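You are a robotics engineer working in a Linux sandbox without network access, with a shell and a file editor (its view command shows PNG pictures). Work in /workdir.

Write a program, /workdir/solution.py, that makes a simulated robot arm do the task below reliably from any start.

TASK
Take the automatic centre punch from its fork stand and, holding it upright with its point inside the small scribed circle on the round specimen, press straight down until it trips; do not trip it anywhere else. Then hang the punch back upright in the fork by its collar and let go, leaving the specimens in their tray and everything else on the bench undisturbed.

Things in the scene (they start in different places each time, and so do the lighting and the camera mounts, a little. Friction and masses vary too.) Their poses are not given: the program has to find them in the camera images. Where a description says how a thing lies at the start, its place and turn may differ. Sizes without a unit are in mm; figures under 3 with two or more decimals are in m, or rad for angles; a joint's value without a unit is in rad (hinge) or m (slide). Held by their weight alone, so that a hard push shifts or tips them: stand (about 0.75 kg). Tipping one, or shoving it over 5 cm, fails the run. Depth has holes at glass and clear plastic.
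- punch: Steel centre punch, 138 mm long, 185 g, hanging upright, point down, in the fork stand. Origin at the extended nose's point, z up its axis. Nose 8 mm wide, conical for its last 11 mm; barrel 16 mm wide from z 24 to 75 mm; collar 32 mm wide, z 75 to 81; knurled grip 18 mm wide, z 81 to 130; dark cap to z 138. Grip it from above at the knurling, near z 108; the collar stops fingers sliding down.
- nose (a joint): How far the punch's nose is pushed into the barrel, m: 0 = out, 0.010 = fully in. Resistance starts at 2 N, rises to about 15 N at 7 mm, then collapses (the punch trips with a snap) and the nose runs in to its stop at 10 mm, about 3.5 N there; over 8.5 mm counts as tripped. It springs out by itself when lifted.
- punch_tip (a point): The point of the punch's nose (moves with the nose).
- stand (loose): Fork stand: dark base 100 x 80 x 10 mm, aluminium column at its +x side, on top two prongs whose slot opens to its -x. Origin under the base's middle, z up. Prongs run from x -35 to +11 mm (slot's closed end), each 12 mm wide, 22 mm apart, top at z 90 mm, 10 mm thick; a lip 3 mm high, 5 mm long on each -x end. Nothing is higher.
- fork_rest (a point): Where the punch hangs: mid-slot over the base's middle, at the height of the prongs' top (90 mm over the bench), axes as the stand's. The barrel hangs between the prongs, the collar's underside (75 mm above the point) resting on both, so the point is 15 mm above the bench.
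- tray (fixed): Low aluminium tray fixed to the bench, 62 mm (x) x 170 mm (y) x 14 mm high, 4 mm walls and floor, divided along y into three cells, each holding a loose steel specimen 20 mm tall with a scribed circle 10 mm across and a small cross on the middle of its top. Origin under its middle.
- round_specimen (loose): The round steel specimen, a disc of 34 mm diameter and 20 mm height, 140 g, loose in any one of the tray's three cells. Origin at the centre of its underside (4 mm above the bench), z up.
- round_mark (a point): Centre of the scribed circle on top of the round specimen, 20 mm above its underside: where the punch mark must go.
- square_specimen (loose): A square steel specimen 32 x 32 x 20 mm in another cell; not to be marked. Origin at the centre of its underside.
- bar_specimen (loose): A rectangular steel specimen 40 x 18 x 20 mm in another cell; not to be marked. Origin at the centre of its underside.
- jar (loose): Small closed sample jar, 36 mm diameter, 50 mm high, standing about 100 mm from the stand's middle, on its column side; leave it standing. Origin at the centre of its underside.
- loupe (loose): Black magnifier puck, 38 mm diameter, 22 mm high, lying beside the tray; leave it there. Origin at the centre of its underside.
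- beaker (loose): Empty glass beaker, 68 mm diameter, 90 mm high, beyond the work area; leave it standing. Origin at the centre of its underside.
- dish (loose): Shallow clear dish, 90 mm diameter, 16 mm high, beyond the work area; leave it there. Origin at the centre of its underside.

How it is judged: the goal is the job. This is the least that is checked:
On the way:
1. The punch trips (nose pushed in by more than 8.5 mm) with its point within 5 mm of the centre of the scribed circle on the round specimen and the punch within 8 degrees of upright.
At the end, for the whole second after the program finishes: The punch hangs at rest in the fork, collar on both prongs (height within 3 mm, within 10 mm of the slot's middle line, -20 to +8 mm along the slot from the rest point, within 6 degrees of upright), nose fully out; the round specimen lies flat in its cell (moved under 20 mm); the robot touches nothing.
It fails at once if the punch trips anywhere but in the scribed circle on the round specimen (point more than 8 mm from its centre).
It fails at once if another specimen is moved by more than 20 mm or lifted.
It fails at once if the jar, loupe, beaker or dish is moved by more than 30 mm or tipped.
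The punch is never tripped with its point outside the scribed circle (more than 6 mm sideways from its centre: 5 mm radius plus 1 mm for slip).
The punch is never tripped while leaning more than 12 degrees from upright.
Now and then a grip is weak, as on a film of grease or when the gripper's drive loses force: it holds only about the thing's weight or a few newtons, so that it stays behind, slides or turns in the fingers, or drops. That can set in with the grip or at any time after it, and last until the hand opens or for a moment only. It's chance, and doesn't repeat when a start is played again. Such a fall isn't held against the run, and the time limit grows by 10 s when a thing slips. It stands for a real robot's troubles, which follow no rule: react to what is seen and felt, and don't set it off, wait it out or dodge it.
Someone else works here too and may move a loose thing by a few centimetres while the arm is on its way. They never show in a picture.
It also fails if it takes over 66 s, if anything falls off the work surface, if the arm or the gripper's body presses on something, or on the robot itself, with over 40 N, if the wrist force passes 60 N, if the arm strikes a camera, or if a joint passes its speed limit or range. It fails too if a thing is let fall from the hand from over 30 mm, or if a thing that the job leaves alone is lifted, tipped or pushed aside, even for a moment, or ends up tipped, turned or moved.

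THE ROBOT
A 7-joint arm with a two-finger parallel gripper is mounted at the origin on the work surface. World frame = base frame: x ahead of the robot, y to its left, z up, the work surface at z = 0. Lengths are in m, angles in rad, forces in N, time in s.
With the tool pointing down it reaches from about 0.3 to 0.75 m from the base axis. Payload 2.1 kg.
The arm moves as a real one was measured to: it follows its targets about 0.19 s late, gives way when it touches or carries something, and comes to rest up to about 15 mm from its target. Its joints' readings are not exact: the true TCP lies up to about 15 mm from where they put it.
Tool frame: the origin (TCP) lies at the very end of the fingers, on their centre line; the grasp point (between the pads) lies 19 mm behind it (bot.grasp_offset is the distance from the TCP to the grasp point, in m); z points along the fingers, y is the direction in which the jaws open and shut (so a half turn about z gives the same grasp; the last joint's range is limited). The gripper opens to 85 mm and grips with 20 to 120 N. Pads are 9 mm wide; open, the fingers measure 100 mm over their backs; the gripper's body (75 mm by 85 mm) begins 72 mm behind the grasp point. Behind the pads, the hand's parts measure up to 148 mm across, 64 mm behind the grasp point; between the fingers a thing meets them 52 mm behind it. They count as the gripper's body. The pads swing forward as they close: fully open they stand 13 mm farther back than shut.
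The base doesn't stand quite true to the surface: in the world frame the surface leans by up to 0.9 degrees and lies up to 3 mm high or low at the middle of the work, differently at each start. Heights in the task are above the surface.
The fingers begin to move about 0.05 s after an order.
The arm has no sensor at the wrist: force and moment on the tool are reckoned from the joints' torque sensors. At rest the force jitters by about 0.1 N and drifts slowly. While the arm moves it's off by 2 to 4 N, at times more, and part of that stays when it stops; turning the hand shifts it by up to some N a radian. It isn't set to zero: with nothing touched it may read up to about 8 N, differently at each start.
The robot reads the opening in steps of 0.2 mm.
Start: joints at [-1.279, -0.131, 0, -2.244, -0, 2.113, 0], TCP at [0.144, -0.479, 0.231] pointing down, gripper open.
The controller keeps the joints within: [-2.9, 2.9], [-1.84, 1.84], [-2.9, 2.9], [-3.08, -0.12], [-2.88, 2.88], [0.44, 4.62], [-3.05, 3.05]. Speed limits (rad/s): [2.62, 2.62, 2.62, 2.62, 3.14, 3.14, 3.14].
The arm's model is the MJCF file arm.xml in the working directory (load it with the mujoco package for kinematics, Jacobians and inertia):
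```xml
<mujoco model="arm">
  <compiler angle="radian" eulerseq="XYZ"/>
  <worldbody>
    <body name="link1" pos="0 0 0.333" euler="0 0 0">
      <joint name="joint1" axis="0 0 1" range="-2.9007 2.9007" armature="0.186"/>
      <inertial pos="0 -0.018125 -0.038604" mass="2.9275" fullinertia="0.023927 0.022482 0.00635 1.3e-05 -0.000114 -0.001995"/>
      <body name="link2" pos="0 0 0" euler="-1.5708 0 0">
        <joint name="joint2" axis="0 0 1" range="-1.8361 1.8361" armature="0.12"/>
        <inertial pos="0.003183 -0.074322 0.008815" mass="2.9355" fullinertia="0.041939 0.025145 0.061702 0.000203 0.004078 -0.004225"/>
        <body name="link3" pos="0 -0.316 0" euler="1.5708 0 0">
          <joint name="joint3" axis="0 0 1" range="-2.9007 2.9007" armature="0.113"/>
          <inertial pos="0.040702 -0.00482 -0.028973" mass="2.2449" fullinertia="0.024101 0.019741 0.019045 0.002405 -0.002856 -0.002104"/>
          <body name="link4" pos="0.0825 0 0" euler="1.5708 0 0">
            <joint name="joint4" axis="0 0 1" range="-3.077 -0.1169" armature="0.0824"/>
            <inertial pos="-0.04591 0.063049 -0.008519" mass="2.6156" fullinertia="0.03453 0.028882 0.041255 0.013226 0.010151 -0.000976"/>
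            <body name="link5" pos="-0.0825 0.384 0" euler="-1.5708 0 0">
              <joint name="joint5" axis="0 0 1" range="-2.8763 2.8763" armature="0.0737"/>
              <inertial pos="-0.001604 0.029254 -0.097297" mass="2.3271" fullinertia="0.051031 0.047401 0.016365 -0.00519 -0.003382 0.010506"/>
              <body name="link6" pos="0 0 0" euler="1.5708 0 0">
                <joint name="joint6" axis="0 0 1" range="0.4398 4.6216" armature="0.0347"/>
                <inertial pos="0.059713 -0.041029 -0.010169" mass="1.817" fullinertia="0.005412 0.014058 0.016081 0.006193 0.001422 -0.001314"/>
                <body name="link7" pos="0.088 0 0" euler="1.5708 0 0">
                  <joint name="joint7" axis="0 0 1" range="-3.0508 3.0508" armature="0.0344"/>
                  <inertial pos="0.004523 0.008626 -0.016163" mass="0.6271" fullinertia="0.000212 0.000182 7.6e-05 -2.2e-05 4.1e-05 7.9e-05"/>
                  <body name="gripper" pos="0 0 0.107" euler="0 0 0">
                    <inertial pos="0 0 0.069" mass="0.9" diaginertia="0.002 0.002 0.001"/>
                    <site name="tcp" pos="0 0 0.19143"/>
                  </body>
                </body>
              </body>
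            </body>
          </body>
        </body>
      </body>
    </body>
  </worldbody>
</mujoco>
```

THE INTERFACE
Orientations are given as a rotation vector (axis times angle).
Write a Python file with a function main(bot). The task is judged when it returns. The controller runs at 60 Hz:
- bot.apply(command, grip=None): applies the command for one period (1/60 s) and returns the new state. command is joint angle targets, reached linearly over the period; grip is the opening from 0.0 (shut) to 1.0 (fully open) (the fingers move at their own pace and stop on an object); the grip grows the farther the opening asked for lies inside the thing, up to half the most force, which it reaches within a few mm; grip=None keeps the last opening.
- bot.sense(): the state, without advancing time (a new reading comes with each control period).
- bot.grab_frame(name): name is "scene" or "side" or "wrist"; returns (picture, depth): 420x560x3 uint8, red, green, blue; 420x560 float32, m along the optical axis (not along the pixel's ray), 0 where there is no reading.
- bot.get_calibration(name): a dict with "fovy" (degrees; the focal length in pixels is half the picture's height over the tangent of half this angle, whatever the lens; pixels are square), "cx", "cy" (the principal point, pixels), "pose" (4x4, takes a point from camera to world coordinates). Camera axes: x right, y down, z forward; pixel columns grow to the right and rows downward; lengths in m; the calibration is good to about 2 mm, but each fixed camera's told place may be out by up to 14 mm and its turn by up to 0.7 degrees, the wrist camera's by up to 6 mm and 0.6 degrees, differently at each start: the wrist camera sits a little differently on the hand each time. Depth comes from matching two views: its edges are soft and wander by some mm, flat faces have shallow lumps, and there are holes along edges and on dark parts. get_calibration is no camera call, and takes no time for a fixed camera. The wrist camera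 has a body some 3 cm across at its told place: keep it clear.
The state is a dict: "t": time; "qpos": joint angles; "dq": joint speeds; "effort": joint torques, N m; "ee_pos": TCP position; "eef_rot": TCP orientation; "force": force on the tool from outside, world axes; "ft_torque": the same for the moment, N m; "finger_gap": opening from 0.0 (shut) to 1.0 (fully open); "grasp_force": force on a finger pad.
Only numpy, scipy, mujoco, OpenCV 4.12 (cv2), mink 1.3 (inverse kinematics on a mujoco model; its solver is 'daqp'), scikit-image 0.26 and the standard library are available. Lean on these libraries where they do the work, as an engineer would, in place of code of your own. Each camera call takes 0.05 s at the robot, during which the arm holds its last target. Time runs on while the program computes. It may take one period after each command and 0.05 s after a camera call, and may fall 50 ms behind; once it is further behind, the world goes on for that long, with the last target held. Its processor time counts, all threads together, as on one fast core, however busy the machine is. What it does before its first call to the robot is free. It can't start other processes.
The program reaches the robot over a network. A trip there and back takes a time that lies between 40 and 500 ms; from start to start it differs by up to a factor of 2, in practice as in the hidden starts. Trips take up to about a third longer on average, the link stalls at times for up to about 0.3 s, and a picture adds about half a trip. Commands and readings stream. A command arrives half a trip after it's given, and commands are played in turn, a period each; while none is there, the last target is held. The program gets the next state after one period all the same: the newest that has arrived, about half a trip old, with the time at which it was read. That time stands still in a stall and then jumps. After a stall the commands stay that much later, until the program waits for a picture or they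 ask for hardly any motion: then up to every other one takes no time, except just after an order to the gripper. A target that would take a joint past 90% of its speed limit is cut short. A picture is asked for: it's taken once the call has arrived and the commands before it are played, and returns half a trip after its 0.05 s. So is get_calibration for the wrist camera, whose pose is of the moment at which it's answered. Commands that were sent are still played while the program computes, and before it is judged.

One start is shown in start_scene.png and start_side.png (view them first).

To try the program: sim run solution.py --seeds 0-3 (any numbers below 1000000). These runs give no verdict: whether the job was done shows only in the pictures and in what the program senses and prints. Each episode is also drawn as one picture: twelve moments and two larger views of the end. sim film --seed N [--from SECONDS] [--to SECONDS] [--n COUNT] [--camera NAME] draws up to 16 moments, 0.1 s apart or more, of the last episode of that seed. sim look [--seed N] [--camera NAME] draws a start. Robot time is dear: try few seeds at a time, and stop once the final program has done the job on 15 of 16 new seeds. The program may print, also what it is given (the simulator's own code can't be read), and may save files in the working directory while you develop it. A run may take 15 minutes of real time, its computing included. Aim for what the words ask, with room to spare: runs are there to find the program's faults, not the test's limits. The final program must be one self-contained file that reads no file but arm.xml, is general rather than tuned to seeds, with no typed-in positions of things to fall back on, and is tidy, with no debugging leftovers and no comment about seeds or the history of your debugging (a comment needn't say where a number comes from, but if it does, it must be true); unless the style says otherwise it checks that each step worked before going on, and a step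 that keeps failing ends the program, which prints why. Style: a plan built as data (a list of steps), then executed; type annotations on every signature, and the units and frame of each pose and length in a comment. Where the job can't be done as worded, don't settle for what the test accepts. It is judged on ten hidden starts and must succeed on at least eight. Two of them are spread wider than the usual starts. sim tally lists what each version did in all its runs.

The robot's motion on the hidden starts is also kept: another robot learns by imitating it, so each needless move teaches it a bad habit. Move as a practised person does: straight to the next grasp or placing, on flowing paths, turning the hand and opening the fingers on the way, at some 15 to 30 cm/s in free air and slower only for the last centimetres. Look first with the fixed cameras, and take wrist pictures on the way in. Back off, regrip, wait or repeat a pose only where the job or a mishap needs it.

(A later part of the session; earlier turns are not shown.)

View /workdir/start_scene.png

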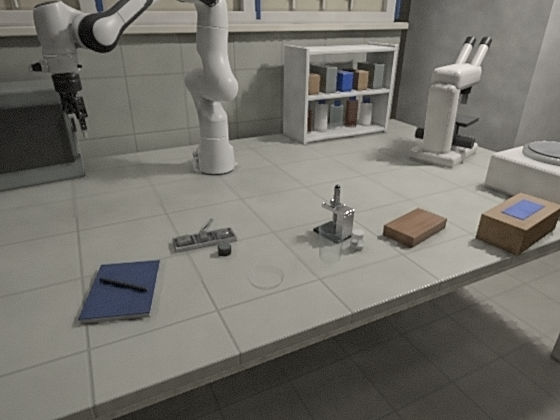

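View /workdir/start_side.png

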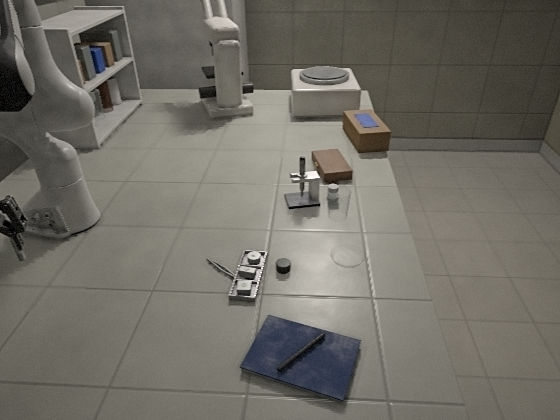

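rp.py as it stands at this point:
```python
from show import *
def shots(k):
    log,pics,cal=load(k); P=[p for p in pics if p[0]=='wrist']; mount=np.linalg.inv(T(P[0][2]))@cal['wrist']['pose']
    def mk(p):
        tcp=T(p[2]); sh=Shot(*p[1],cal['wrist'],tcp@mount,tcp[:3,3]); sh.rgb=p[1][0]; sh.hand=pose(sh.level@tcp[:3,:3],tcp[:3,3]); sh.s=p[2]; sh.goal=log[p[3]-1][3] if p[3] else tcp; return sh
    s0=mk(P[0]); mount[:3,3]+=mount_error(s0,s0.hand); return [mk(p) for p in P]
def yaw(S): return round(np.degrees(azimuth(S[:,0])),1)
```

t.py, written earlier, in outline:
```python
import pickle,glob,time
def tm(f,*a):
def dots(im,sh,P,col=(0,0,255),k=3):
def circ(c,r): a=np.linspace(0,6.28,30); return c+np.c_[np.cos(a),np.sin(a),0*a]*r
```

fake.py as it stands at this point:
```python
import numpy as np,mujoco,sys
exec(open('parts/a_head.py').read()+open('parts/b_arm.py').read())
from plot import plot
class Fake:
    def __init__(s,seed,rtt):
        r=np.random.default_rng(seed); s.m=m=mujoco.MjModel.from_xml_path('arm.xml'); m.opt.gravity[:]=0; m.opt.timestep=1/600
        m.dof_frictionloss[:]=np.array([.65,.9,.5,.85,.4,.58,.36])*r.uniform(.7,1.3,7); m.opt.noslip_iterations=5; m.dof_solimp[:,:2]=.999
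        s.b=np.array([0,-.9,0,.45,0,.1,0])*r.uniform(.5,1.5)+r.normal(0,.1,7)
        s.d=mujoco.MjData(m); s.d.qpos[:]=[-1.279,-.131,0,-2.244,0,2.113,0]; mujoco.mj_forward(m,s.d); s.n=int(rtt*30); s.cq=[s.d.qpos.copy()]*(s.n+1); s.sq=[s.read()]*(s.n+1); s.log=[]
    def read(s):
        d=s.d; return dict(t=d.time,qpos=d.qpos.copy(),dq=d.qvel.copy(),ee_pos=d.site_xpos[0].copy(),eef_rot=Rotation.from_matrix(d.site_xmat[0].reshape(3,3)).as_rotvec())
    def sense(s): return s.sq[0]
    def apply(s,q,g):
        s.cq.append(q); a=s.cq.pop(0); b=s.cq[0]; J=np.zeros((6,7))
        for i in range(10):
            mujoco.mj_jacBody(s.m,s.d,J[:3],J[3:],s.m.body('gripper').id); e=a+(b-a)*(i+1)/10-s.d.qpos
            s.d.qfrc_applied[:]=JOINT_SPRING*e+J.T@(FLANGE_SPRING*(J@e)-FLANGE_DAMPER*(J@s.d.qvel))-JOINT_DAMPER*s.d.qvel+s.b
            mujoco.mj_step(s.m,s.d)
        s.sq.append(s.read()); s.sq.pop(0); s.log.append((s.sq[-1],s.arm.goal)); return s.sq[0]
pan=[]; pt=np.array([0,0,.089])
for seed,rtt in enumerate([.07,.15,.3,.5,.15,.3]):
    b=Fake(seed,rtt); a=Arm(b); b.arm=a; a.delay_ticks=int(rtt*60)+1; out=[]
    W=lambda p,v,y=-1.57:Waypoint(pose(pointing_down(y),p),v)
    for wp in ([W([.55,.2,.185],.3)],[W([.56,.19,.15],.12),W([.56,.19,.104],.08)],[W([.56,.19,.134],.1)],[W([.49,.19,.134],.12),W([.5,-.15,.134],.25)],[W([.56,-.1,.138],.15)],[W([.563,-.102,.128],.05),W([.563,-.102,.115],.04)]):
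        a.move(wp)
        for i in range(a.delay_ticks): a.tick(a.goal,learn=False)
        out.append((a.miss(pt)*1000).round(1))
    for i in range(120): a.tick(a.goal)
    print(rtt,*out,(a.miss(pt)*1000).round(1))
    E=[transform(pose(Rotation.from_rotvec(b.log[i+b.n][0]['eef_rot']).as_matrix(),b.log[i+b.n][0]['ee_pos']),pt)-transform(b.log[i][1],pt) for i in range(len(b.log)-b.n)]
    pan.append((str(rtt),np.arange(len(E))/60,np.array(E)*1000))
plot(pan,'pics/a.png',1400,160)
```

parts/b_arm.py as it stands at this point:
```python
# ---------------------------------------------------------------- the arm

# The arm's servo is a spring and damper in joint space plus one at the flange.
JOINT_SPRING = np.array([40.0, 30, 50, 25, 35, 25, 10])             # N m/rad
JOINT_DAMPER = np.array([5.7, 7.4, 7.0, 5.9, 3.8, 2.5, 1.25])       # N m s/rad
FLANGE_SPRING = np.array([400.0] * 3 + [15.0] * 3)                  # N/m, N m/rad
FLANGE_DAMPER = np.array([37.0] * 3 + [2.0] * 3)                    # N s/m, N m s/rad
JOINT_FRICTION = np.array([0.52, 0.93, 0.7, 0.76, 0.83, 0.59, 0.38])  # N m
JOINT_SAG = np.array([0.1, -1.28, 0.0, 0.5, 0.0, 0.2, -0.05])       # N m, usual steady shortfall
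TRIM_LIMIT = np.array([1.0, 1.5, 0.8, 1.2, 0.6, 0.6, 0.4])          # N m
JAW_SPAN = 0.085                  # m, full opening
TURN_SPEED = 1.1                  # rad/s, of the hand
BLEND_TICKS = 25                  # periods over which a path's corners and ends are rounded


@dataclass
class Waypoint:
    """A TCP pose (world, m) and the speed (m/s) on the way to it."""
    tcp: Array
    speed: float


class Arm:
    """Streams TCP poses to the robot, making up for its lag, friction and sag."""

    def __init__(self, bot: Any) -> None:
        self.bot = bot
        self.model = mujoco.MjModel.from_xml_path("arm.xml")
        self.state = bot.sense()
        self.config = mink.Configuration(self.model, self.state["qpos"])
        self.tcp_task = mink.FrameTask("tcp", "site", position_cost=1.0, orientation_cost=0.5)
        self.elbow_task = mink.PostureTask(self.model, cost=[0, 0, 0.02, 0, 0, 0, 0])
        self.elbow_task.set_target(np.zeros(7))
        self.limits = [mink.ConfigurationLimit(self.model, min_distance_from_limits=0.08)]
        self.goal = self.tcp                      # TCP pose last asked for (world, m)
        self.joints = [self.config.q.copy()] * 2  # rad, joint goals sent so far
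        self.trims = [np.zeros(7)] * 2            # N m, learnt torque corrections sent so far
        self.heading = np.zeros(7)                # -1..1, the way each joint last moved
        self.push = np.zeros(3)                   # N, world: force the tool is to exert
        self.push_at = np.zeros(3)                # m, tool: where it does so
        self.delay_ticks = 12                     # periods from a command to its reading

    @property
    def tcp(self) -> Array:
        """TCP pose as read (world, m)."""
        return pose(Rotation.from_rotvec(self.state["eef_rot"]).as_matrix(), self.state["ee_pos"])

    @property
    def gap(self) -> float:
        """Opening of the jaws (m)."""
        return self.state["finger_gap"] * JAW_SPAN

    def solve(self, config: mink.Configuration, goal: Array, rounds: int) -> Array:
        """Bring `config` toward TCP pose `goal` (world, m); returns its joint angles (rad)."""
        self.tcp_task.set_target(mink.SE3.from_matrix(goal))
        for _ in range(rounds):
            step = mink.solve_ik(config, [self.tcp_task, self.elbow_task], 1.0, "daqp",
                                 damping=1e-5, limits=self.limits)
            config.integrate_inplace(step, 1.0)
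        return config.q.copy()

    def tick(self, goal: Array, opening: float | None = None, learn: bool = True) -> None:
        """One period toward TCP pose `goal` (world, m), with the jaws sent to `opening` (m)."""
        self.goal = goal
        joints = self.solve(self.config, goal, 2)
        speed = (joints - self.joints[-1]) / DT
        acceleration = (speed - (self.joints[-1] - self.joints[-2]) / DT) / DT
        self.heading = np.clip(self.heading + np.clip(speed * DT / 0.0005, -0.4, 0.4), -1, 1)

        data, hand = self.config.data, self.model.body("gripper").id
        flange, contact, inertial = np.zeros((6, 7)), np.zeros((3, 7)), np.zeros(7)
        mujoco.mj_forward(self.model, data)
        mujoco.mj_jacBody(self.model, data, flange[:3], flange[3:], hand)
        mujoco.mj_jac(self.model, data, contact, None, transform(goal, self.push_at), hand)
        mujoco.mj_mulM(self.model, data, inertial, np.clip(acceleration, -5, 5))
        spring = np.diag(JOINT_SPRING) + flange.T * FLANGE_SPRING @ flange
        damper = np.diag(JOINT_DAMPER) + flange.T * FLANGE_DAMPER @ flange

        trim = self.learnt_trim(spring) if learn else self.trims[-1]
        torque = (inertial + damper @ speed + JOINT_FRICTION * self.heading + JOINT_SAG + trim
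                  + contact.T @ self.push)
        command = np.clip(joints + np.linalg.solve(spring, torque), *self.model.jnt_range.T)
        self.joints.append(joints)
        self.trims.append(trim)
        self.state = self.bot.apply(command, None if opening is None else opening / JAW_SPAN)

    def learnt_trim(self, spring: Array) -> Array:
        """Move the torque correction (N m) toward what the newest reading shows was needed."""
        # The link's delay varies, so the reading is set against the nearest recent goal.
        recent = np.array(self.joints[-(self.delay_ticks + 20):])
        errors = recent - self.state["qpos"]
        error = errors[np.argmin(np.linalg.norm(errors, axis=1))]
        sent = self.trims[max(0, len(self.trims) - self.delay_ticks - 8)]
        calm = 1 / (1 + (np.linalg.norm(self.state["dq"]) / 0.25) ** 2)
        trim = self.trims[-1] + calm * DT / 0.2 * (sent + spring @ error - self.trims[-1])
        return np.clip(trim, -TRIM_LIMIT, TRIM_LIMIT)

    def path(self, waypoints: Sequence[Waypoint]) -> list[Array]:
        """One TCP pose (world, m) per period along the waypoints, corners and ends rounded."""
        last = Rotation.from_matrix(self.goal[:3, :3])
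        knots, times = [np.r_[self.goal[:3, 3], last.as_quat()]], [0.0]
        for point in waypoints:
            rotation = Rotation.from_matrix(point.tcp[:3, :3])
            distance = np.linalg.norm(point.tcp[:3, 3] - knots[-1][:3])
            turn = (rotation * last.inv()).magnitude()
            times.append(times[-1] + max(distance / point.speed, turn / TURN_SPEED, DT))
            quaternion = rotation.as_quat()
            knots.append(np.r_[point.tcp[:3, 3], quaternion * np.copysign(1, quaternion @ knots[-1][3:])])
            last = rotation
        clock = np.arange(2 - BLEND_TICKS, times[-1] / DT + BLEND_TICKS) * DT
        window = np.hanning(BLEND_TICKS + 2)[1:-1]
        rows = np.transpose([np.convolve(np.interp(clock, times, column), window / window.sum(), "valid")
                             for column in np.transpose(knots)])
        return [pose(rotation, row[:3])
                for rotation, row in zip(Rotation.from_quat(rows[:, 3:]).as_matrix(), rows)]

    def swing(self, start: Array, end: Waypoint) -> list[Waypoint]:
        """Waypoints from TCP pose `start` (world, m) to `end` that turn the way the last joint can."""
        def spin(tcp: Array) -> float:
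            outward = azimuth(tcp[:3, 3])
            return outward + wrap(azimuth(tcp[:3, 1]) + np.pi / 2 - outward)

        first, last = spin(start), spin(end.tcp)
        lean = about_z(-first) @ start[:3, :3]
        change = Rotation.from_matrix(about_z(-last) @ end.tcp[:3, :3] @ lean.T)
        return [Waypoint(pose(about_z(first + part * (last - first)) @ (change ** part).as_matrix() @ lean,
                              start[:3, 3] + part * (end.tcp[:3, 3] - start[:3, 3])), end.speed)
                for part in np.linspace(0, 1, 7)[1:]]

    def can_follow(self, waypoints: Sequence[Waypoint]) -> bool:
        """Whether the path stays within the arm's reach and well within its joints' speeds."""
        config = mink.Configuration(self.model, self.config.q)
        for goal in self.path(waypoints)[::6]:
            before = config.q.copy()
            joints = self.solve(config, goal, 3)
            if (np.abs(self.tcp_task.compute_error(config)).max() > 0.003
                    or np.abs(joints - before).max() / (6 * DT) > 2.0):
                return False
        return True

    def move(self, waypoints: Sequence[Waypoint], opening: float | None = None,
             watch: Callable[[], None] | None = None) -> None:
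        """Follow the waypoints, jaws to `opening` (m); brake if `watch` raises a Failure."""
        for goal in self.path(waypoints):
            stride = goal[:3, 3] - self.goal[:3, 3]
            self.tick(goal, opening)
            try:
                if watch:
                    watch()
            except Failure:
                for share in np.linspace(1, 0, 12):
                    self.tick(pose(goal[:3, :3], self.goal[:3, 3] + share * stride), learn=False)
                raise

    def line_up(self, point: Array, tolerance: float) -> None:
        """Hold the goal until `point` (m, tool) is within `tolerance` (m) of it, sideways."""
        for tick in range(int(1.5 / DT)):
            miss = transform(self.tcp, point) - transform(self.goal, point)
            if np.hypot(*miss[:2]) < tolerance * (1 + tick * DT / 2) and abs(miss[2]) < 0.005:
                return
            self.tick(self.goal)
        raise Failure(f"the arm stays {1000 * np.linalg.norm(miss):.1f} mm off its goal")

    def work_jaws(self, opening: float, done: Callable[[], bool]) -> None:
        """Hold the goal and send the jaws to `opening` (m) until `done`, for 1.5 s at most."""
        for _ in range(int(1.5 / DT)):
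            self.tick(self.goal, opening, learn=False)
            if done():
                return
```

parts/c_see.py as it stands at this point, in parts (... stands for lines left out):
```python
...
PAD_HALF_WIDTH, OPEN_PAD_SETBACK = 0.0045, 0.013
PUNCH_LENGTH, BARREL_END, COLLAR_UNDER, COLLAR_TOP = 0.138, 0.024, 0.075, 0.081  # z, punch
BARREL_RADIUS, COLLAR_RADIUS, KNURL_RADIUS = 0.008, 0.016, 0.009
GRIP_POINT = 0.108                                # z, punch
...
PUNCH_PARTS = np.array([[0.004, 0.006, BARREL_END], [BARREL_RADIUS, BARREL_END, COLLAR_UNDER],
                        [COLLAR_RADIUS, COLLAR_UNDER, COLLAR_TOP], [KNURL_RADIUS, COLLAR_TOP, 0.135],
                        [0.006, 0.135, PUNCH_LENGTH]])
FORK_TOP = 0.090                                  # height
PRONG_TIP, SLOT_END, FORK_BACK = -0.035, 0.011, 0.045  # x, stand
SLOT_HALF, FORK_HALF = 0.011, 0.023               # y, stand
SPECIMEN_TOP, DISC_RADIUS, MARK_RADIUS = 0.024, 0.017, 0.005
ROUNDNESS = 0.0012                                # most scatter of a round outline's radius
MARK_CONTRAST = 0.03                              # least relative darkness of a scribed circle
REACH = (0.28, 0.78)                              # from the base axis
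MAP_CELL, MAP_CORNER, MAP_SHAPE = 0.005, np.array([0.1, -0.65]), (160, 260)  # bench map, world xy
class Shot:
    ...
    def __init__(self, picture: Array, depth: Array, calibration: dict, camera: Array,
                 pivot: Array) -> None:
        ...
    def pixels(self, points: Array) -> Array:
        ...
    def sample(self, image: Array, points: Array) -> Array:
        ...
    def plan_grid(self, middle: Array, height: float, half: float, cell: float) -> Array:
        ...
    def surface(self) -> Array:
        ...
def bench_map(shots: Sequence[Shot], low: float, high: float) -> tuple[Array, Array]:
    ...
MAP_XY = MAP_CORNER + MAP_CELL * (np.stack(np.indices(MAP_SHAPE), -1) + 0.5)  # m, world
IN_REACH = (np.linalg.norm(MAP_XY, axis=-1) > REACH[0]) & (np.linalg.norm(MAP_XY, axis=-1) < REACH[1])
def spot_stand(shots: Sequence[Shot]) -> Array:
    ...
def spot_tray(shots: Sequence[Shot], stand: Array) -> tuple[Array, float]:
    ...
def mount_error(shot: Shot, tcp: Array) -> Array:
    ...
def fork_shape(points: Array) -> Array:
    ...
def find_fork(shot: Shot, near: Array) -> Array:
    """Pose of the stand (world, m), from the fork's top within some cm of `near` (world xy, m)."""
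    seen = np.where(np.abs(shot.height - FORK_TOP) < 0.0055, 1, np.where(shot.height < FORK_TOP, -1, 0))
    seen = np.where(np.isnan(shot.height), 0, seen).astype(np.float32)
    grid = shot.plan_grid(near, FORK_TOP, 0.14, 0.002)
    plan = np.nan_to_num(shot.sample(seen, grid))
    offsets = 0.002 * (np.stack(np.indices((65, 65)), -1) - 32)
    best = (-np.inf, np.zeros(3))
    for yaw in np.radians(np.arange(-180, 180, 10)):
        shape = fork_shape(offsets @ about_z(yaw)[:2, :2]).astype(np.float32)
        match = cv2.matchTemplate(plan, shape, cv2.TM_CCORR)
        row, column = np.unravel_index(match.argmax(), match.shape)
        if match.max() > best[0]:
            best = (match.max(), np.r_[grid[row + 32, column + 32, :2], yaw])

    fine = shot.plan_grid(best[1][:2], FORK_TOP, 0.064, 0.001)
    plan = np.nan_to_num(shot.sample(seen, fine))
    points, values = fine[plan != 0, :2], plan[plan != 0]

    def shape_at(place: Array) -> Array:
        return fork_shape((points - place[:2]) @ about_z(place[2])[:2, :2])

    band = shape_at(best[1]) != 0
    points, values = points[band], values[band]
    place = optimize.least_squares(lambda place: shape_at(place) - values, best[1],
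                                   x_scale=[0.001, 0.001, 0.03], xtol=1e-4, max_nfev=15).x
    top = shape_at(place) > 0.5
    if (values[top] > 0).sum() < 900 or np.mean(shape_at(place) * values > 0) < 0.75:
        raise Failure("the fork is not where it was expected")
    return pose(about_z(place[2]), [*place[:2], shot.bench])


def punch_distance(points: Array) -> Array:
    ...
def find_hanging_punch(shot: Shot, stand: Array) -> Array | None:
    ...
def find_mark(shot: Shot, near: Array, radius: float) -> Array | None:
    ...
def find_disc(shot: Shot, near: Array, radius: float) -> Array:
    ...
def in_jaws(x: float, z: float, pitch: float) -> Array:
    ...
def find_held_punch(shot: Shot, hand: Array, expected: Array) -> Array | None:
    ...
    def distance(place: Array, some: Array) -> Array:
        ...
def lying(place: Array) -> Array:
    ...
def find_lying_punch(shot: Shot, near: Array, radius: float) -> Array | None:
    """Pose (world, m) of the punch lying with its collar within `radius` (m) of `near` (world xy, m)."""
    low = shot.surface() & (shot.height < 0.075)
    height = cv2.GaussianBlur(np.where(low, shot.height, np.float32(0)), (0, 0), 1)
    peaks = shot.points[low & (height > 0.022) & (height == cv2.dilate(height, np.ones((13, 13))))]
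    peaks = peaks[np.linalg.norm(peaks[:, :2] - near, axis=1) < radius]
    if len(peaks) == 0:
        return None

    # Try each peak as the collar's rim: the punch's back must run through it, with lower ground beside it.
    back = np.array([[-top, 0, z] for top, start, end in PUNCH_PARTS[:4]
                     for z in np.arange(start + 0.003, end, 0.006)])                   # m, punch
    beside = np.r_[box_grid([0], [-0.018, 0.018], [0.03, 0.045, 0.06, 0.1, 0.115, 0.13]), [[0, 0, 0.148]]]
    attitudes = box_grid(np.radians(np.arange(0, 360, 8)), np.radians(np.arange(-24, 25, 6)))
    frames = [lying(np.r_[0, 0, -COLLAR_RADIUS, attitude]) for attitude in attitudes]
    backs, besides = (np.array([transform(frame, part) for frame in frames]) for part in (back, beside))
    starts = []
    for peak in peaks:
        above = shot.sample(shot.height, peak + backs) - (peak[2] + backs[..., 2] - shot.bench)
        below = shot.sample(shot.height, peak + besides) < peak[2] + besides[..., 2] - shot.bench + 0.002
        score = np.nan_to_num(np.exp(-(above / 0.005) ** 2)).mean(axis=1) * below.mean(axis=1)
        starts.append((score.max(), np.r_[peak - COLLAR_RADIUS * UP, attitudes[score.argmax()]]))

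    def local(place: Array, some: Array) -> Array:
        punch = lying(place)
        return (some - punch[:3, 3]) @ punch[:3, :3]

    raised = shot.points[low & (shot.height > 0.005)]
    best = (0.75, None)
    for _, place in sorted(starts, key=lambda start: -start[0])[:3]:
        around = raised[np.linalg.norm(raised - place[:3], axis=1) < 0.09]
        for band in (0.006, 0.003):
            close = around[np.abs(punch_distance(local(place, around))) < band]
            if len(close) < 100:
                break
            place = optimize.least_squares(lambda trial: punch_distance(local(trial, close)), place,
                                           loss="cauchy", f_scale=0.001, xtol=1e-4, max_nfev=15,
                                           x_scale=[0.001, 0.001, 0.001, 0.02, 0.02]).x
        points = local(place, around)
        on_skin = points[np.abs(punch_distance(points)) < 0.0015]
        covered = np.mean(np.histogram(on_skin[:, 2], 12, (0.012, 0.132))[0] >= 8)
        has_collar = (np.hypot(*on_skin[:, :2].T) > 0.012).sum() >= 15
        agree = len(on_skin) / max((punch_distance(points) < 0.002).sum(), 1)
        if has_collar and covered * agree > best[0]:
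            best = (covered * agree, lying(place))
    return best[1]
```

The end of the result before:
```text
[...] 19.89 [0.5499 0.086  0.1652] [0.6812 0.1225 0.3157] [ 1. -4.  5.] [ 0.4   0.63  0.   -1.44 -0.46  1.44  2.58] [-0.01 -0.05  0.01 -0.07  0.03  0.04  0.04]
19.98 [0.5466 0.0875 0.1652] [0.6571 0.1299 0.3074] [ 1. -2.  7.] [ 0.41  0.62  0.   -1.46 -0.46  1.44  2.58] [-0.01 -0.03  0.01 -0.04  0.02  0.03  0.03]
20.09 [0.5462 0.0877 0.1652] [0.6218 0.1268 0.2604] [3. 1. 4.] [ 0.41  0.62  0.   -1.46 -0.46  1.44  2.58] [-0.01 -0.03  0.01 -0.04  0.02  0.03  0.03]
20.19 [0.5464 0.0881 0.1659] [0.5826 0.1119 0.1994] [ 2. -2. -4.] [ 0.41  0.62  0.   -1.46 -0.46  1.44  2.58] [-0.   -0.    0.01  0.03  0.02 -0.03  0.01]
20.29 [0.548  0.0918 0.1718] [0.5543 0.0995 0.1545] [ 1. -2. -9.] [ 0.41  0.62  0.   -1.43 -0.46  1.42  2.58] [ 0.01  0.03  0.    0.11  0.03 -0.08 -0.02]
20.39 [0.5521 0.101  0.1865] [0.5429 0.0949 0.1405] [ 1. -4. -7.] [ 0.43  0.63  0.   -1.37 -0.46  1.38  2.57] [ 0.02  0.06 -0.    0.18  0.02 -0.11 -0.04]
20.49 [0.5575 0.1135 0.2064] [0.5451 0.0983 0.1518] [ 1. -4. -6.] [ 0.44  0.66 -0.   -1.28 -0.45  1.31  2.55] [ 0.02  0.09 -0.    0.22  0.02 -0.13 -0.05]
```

```bash
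cd /workdir; python - <<'E'
def sub(s,a,b):
    assert a in s,a
    return s.replace(a,b)
s=open('parts/b_arm.py').read()
s=sub(s,'''        self.state = bot.sense()
''','''        self.joint_range = self.model.jnt_range.T + [[0.02], [-0.02]]  # rad, lowest and highest command
        self.model.jnt_range[3, 1] = STRAIGHTEST_ELBOW
        self.state = bot.sense()
''')
s=sub(s,"*self.model.jnt_range.T)","*self.joint_range)")
s=sub(s,"orientation_cost=0.5)","orientation_cost=0.2,\n                                       lm_damping=1.0)")
s=sub(s,"min_distance_from_limits=0.08)]","min_distance_from_limits=0.08),\n                       mink.VelocityLimit(self.model, {f\"joint{n}\": MOST_JOINT_SPEED for n in range(1, 8)})]")
s=sub(s,'''goal: Array, rounds: int) -> Array:
        """Bring `config` toward TCP pose `goal` (world, m); returns its joint angles (rad)."""''','''goal: Array, duration: float) -> Array:
        """Bring `config` toward TCP pose `goal` (world, m) for `duration` (s); gives its joints (rad)."""''')
s=sub(s,'''        for _ in range(rounds):
            step = mink.solve_ik(config, [self.tcp_task, self.elbow_task], 1.0, "daqp",
                                 damping=1e-5, limits=self.limits)
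            config.integrate_inplace(step, 1.0)
''','''        speed = mink.solve_ik(config, [self.tcp_task, self.elbow_task], duration, "daqp",
                              damping=1e-5, limits=self.limits)
        config.integrate_inplace(speed, duration)
''')
s=sub(s,"self.solve(self.config, goal, 2)","self.solve(self.config, goal, DT)")
s=sub(s,'''        """Whether the path stays within the arm's reach and well within its joints' speeds."""''','''        """Whether the path stays within the arm's reach and its joints' ranges and speeds."""''')
s=sub(s,'''        for goal in self.path(waypoints)[::6]:
            before = config.q.copy()
            joints = self.solve(config, goal, 3)
            if (np.abs(self.tcp_task.compute_error(config)).max() > 0.003
                    or np.abs(joints - before).max() / (6 * DT) > 2.0):
                return False
''','''        for goal in self.path(waypoints)[::3]:
            self.solve(config, goal, 3 * DT)
            error = self.tcp_task.compute_error(config)
            if np.linalg.norm(error[:3]) > 0.004 or np.linalg.norm(error[3:]) > 0.02:
                return False
''')
s=sub(s,"TURN_SPEED = 1.1 ","MOST_JOINT_SPEED = 1.7            # rad/s\nSTRAIGHTEST_ELBOW = -0.72         # rad, joint 4: keeps the arm away from full stretch\nTURN_SPEED = 1.0 ")
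s=sub(s,'''    def line_up(''','''    def hold(self, duration: float) -> None:
        """Stay at the goal for `duration` (s)."""
        for _ in range(round(duration / DT)):
            self.tick(self.goal, learn=False)

    def line_up(''')
open('parts/b_arm.py','w').write(s)

s=open('parts/c_see.py').read()
s=sub(s,'''    fine = shot.plan_grid(best[1][:2], FORK_TOP, 0.064, 0.001)
''','''    # For the fine fit, the prongs' sides must not count as top.
    fine = shot.plan_grid(best[1][:2], FORK_TOP, 0.064, 0.001)
    heights = shot.sample(shot.height, fine)
    heights = heights[np.abs(heights - FORK_TOP) < 0.0055]
    if len(heights) < 900:
        raise Failure("the fork is not where it was expected")
    seen[shot.height < np.median(heights) - 0.0018] = -1
''')
s=sub(s,'''    top = shape_at(place) > 0.5
    if (values[top] > 0).sum() < 900 or np.mean(shape_at(place) * values > 0) < 0.75:
        raise Failure("the fork is not where it was expected")
''','''    top = shape_at(place) > 0.5
    if (values[top] > 0).sum() < 900 or np.mean(shape_at(place) * values > 0) < 0.75:
        raise Failure("what shows at the fork's height does not have its shape")
''')
a=s.index("    raised = shot.points[low"); 
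s=s[:a]+'''    raised = shot.points[low & (shot.height > 0.002)]
    places = [place for _, place in sorted(starts, key=lambda start: -start[0])[:2]]
    places += [np.r_[place[:3], place[3] + np.pi, -place[4]] for place in places]
    best = (0.0, None)
    for place in places:
        around = raised[np.linalg.norm(raised - place[:3], axis=1) < 0.09]
        for band in (0.006, 0.003):
            close = around[np.abs(punch_distance(local(place, around))) < band]
            if len(close) < 100:
                break
            place = optimize.least_squares(lambda trial: punch_distance(local(trial, close)), place,
                                           loss="cauchy", f_scale=0.001, xtol=1e-4, max_nfev=10,
                                           x_scale=[0.001, 0.001, 0.001, 0.02, 0.02]).x
        points = local(place, around)
        distance = punch_distance(points)
        skin = points[np.abs(distance) < 0.0015]
        slices = np.histogram(skin[:, 2], 12, (0.012, 0.132))[0]
        has_collar = (np.hypot(*skin[:, :2].T) > 0.012).sum() >= 10
        nose = min(1.0, ((skin[:, 2] > 0.006) & (skin[:, 2] < 0.018)).sum() / 20)
        if has_collar and (slices >= 8).sum() >= 10:
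            score = np.exp(-(distance[distance < 0.003] / 0.001) ** 2).mean() + 0.2 * nose
            if DEBUG: print('      ',place,slices,score,nose)
            best = max(best, (score, lying(place)), key=lambda fit: fit[0])
    return best[1]


'''
open('parts/c_see.py','w').write(s)
E
cat > v10.py <<'E'
from rp import *
import t as tt
tt.DEBUG=False
out=[]
for k,ids in (('8665',(3,5,7,9,11)),('6506',(3,4,5)),('8517',(5,6,7,9)),('7702',(1,3,7)),('8716',(1,3))):
    Sh=shots(k)
    for i in ids:
        sh=Sh[i]; t0=time.time(); P=find_lying_punch(sh,sh.hand[:2,3],.35); print(k,i,None if P is None else (P[:3,3],P[:3,2]),'%.2f'%(time.time()-t0))
for k in '8517 6506 7702 9727 8678 8716 1762'.split():
    Sh=shots(k); S0=find_fork(Sh[1],Sh[1].hand[:2,3]); print(k,'dq',np.array([abs(s.s['dq']).max() for s in Sh]).round(2))
    for i,sh in enumerate(Sh):
        try: S=find_fork(sh,S0[:2,3]); print('   ',i,(transform(np.linalg.inv(S0),S[:3,3])*1e3).round(1),round(yaw(S)-yaw(S0),1))
        except Failure as e: pass
E
OMP_NUM_THREADS=1 python v10.py
```

```text
8665 3 (array([ 0.4079, -0.0652,  0.0075]), array([0.6315, 0.755 , 0.1764])) 0.12
8665 5 (array([ 0.4065, -0.0654,  0.0081]), array([0.6442, 0.744 , 0.1773])) 0.11
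8665 7 (array([ 0.4068, -0.0643,  0.0087]), array([0.643 , 0.7459, 0.1737])) 0.11
8665 9 (array([ 0.4057, -0.0661,  0.0084]), array([0.6438, 0.7446, 0.1764])) 0.11
8665 11 (array([ 0.3991, -0.0659,  0.003 ]), array([0.6236, 0.7611, 0.1783])) 0.14
6506 3 (array([0.4908, 0.0064, 0.0014]), array([ 0.2158, -0.9214,  0.3232])) 0.09
6506 4 (array([0.4908, 0.0068, 0.0019]), array([ 0.2148, -0.9217,  0.3229])) 0.09
6506 5 (array([0.4909, 0.0072, 0.0007]), array([ 0.2166, -0.9224,  0.3197])) 0.15
8517 5 (array([0.2021, 0.0082, 0.0265]), array([ 0.6231,  0.7733, -0.1173])) 0.11
8517 6 (array([0.1973, 0.0087, 0.0134]), array([0.6408, 0.7658, 0.0543])) 0.12
8517 7 (array([0.1939, 0.0121, 0.0187]), array([ 0.66  ,  0.7513, -0.0032])) 0.11
8517 9 (array([0.197 , 0.0144, 0.016 ]), array([ 0.646 ,  0.7633, -0.0037])) 0.14
7702 1 (array([ 0.735 , -0.5094,  0.015 ]), array([-0.3962,  0.9171, -0.0444])) 0.14
7702 3 (array([0.5607, 0.0505, 0.0279]), array([ 0.859 ,  0.5044, -0.0879])) 0.17
7702 7 (array([ 0.7621, -0.4878,  0.0148]), array([-0.666 ,  0.7447, -0.0422])) 0.10
8716 1 None 0.09
8716 3 None 0.18
8517 dq [0.   0.01 0.   0.   0.01 0.01 0.   0.01 0.   0.   1.89 1.01 0.03 0.01 0.  ]
    1 [-0.1  0.1  0. ] 0.0
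    2 [1.  1.3 0.2] 0.2
    5 [2.5 1.7 0.2] 4.1
    6 [2.5 1.4 0.7] 4.0
    7 [0.3 1.3 1.4] 2.1
    8 [0.5 1.  0.9] 2.8
    11 [ -7.6   7.3 -53.7] 0.7
6506 dq [0.   0.   0.   0.02 0.   0.   0.01 0.02 0.   0.01 0.01 0.01]
    1 [ 0.2 -0.   0. ] 0.0
    2 [0.8 2.4 0.2] -0.5
    7 [-1.5  2.1 -1.4] 0.0
7702 dq [0.   0.   0.01 0.01 0.   0.   0.   0.  ]
    1 [ 0.  -0.2  0. ] 0.0
    2 [1.6 0.8 0.2] 0.9
    5 [ 2.1  2.  -0.6] 0.5
    6 [ 1.9  1.5 -0.5] 0.7
    7 [-0.3  0.3 -0.3] -0.1
9727 dq [0.   0.01 0.   0.01 0.   0.   0.   0.   0.  ]
    1 [-0.1 -0.1  0. ] -0.1
    2 [ 0.9  1.8 -0.2] 0.8
    5 [-0.2  1.9 -0. ] 0.7
    6 [-0.2  2.9 -0. ] 0.9
    7 [-0.1  2.9 -0. ] 1.0
    8 [-0.1  0.1 -0.1] -0.5
8678 dq [0.   0.01 0.   0.   0.01 0.   0.  ]
    1 [-0.1 -0.1  0. ] -0.1
    2 [ 1.3  2.8 -0.8] -0.7
    5 [ 0.4  2.9 -2.7] -0.3
    6 [-0.5  1.3 -0.6] -0.9
8716 dq [0. 0. 0. 0. 0. 0. 0.]
    1 [-0.2 -0.   0. ] 0.0
    2 [0.1 1.9 0.5] 2.0
    5 [-1.1  2.3 -0. ] 0.1
    6 [-0.8  0.1  0.1] 0.2
1762 dq [0. 0. 0. 0. 0. 0. 0.]
    1 [-0.2 -0.2  0. ] -0.2
    2 [1.1 0.6 0.1] -0.2
    5 [ 0.1  1.3 -0.3] -0.4
    6 [-0.4  0.2 -0. ] 0.3
```

```bash
cd /workdir; cat > v11.py <<'E'
from rp import *
import t as tt
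tt.DEBUG=True
for k,ids in (('8665',(3,9,11)),('6506',(3,5)),('8517',(5,7,9)),('7702',(1,3,7))):
    Sh=shots(k)
    for i in ids:
        sh=Sh[i]; print(k,i); P=find_lying_punch(sh,sh.hand[:2,3],.35)
rows=[]
for k in '7702 9727 8678'.split():
    Sh=shots(k); r=[]; S0=find_fork(Sh[1],Sh[1].hand[:2,3])
    for i in (1,2,5):
        sh=Sh[i]; S=find_fork(sh,S0[:2,3]); im=cv2.resize(sh.rgb[...,::-1],None,fx=4,fy=4,interpolation=cv2.INTER_CUBIC); dots(im,sh,forkpts(S),k=4)
        if i==1: p=find_hanging_punch(sh,S); F=pose(np.eye(3),p)
        else: F=sh.hand@in_jaws(*find_held_punch(sh,sh.hand,np.array([0,-.019,0])))
        for z,r_ in ((.081,.016),(.13,.009)): dots(im,sh,transform(F,circ(np.array([0,0,z]),r_)),(0,255,0),4)
        c=(sh.pixels(transform(S,[-.02 if i==5 else 0,0,.09])[None])[0]*4).astype(int); r.append(im[c[1]-250:c[1]+350,c[0]-330:c[0]+300])
    rows.append(np.hstack(r))
cv2.imwrite('pics/a.png',np.vstack(rows))
E
python v11.py
```

View /workdir/pics/a.png

```text
8665 3
       [ 0.4572 -0.0063  0.0213  0.8742  0.1773] [ 58  85  83  87  68  47 146 128 112 132 123 119] 0.840519270733773 1.0
       [0.5173 0.0781 0.0198 0.7843 0.1   ] [  0   4  22  49  70  82 183 123 133 104  15  69] 0.32610580840317266 0.0
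       [ 0.4577 -0.0061  0.0215  4.0183 -0.2087] [ 13 115 115 132 113  96 172  42  60  82  90  94] 0.5847492347240522 0.0
       [ 0.5184  0.0798  0.0198  3.8796 -0.1243] [  0  49  31  43 114  60 173 104  76  56  24   5] 0.28819942286258216 0.0
8665 9
       [ 0.4558 -0.008   0.0222  4.0011 -0.2122] [  0  46 167 162 161 152 178  89 137 159 132  95] 0.5651314315458452 0.0
       [ 0.4559 -0.008   0.0222  7.1411  0.1773] [ 79  83 139 150 154 110 190 165 162 158 175  85] 0.8326208615783404 1.0
8665 11
       [ 0.4477 -0.0066  0.0169  0.8844  0.1792] [207 105 326 263 215 211 571  39 177 168 151 157] 0.8285311584007158 1.0
       [ 0.4478 -0.0065  0.0168  4.0268 -0.2129] [  0 135 159 164 176  13 540 196 184 258 302 119] 0.5568726674808173 0.0
       [ 0.4798  0.0354  0.022   7.2174 -0.0475] [ 96 337  33 148 134  20  49   0   9   7  22  68] 0.5662340906167832 1.0
6506 3
       [ 0.5076 -0.0654  0.0266  4.9424  0.3291] [ 73  50  89 113 109  97 165 150 136 146 108 100] 0.841614721121448 1.0
       [ 0.5078 -0.066   0.0268  8.0626 -0.363 ] [ 16  87 106 138 138 124 196  83  99 111  98  58] 0.5856578308251692 0.05
6506 5
       [ 0.5078 -0.0647  0.0256  4.943   0.3254] [ 55  28 142 165 180 103 472 312 241 261 299 329] 0.9428953457410951 1.0
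       [ 0.5079 -0.0651  0.0259  8.0845 -0.3581] [ 86 316 301 271 237 266 551  55 181 161 156  45] 0.6869125734800229 0.0
8517 5
       [ 0.2507  0.0685  0.0174  0.8926 -0.1176] [ 32  55 120 109 112 110 185 167 178 187 174 194] 0.806730765216882 1.0
       [0.2514 0.0694 0.0174 4.0196 0.0865] [ 25 180 173 182 171 167 191  82  96 100 122  72] 0.5631898535445329 0.0
8517 7
       [ 0.2454  0.0707  0.0185  0.85   -0.0032] [ 54  71 123 127 128 128 254 177 181 201 186 213] 0.8008548458194411 1.0
       [ 0.2457  0.0714  0.0187  3.9685 -0.0229] [ 28 207 184 200 187 164 283  77 123 124 118  80] 0.5750901449304661 0.0
8517 9
       [ 0.2474  0.0739  0.0157  0.8684 -0.0037] [ 32  52 167 174 178  96 524 316 286 322 361 370] 0.9437038310325196 1.0
       [ 0.2478  0.0741  0.0158  4.0103 -0.0298] [115 357 346 328 287 246 619  67 154 175 164  77] 0.6277140705333389 0.0
7702 1
       [ 0.7041 -0.4379  0.0116  1.9785 -0.0444] [ 62  76  64  61  67  27 195  96  87  91 101 114] 0.5557945028733642 1.0
       [ 0.7039 -0.4376  0.0114  5.1111  0.0086] [ 22 109  97  94  90  85 224  20  58  72  79  71] 0.3746393923796554 0.1
7702 3
       [0.6289 0.0915 0.0202 3.6972 0.0749] [  0   7  43  64  99 107 262 148 163 119  17  80] 0.3293822665731702 0.0
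       [ 0.6277  0.0899  0.0211  6.8142 -0.088 ] [  2  81  20  45 165 136 274 129 158  58  60  13] 0.3509781078038177 0.05
7702 7
       [ 0.7098 -0.4292  0.0114  5.4401  0.0112] [ 28 118  88  89  99  83 267  14  65  66  65  58] 0.5507596916171738 1.0
       [ 0.7102 -0.4297  0.0115  8.5837 -0.0423] [ 54  81  53  60  73  19 232  94  85  95  91 107] 0.558443857373685 1.0
```

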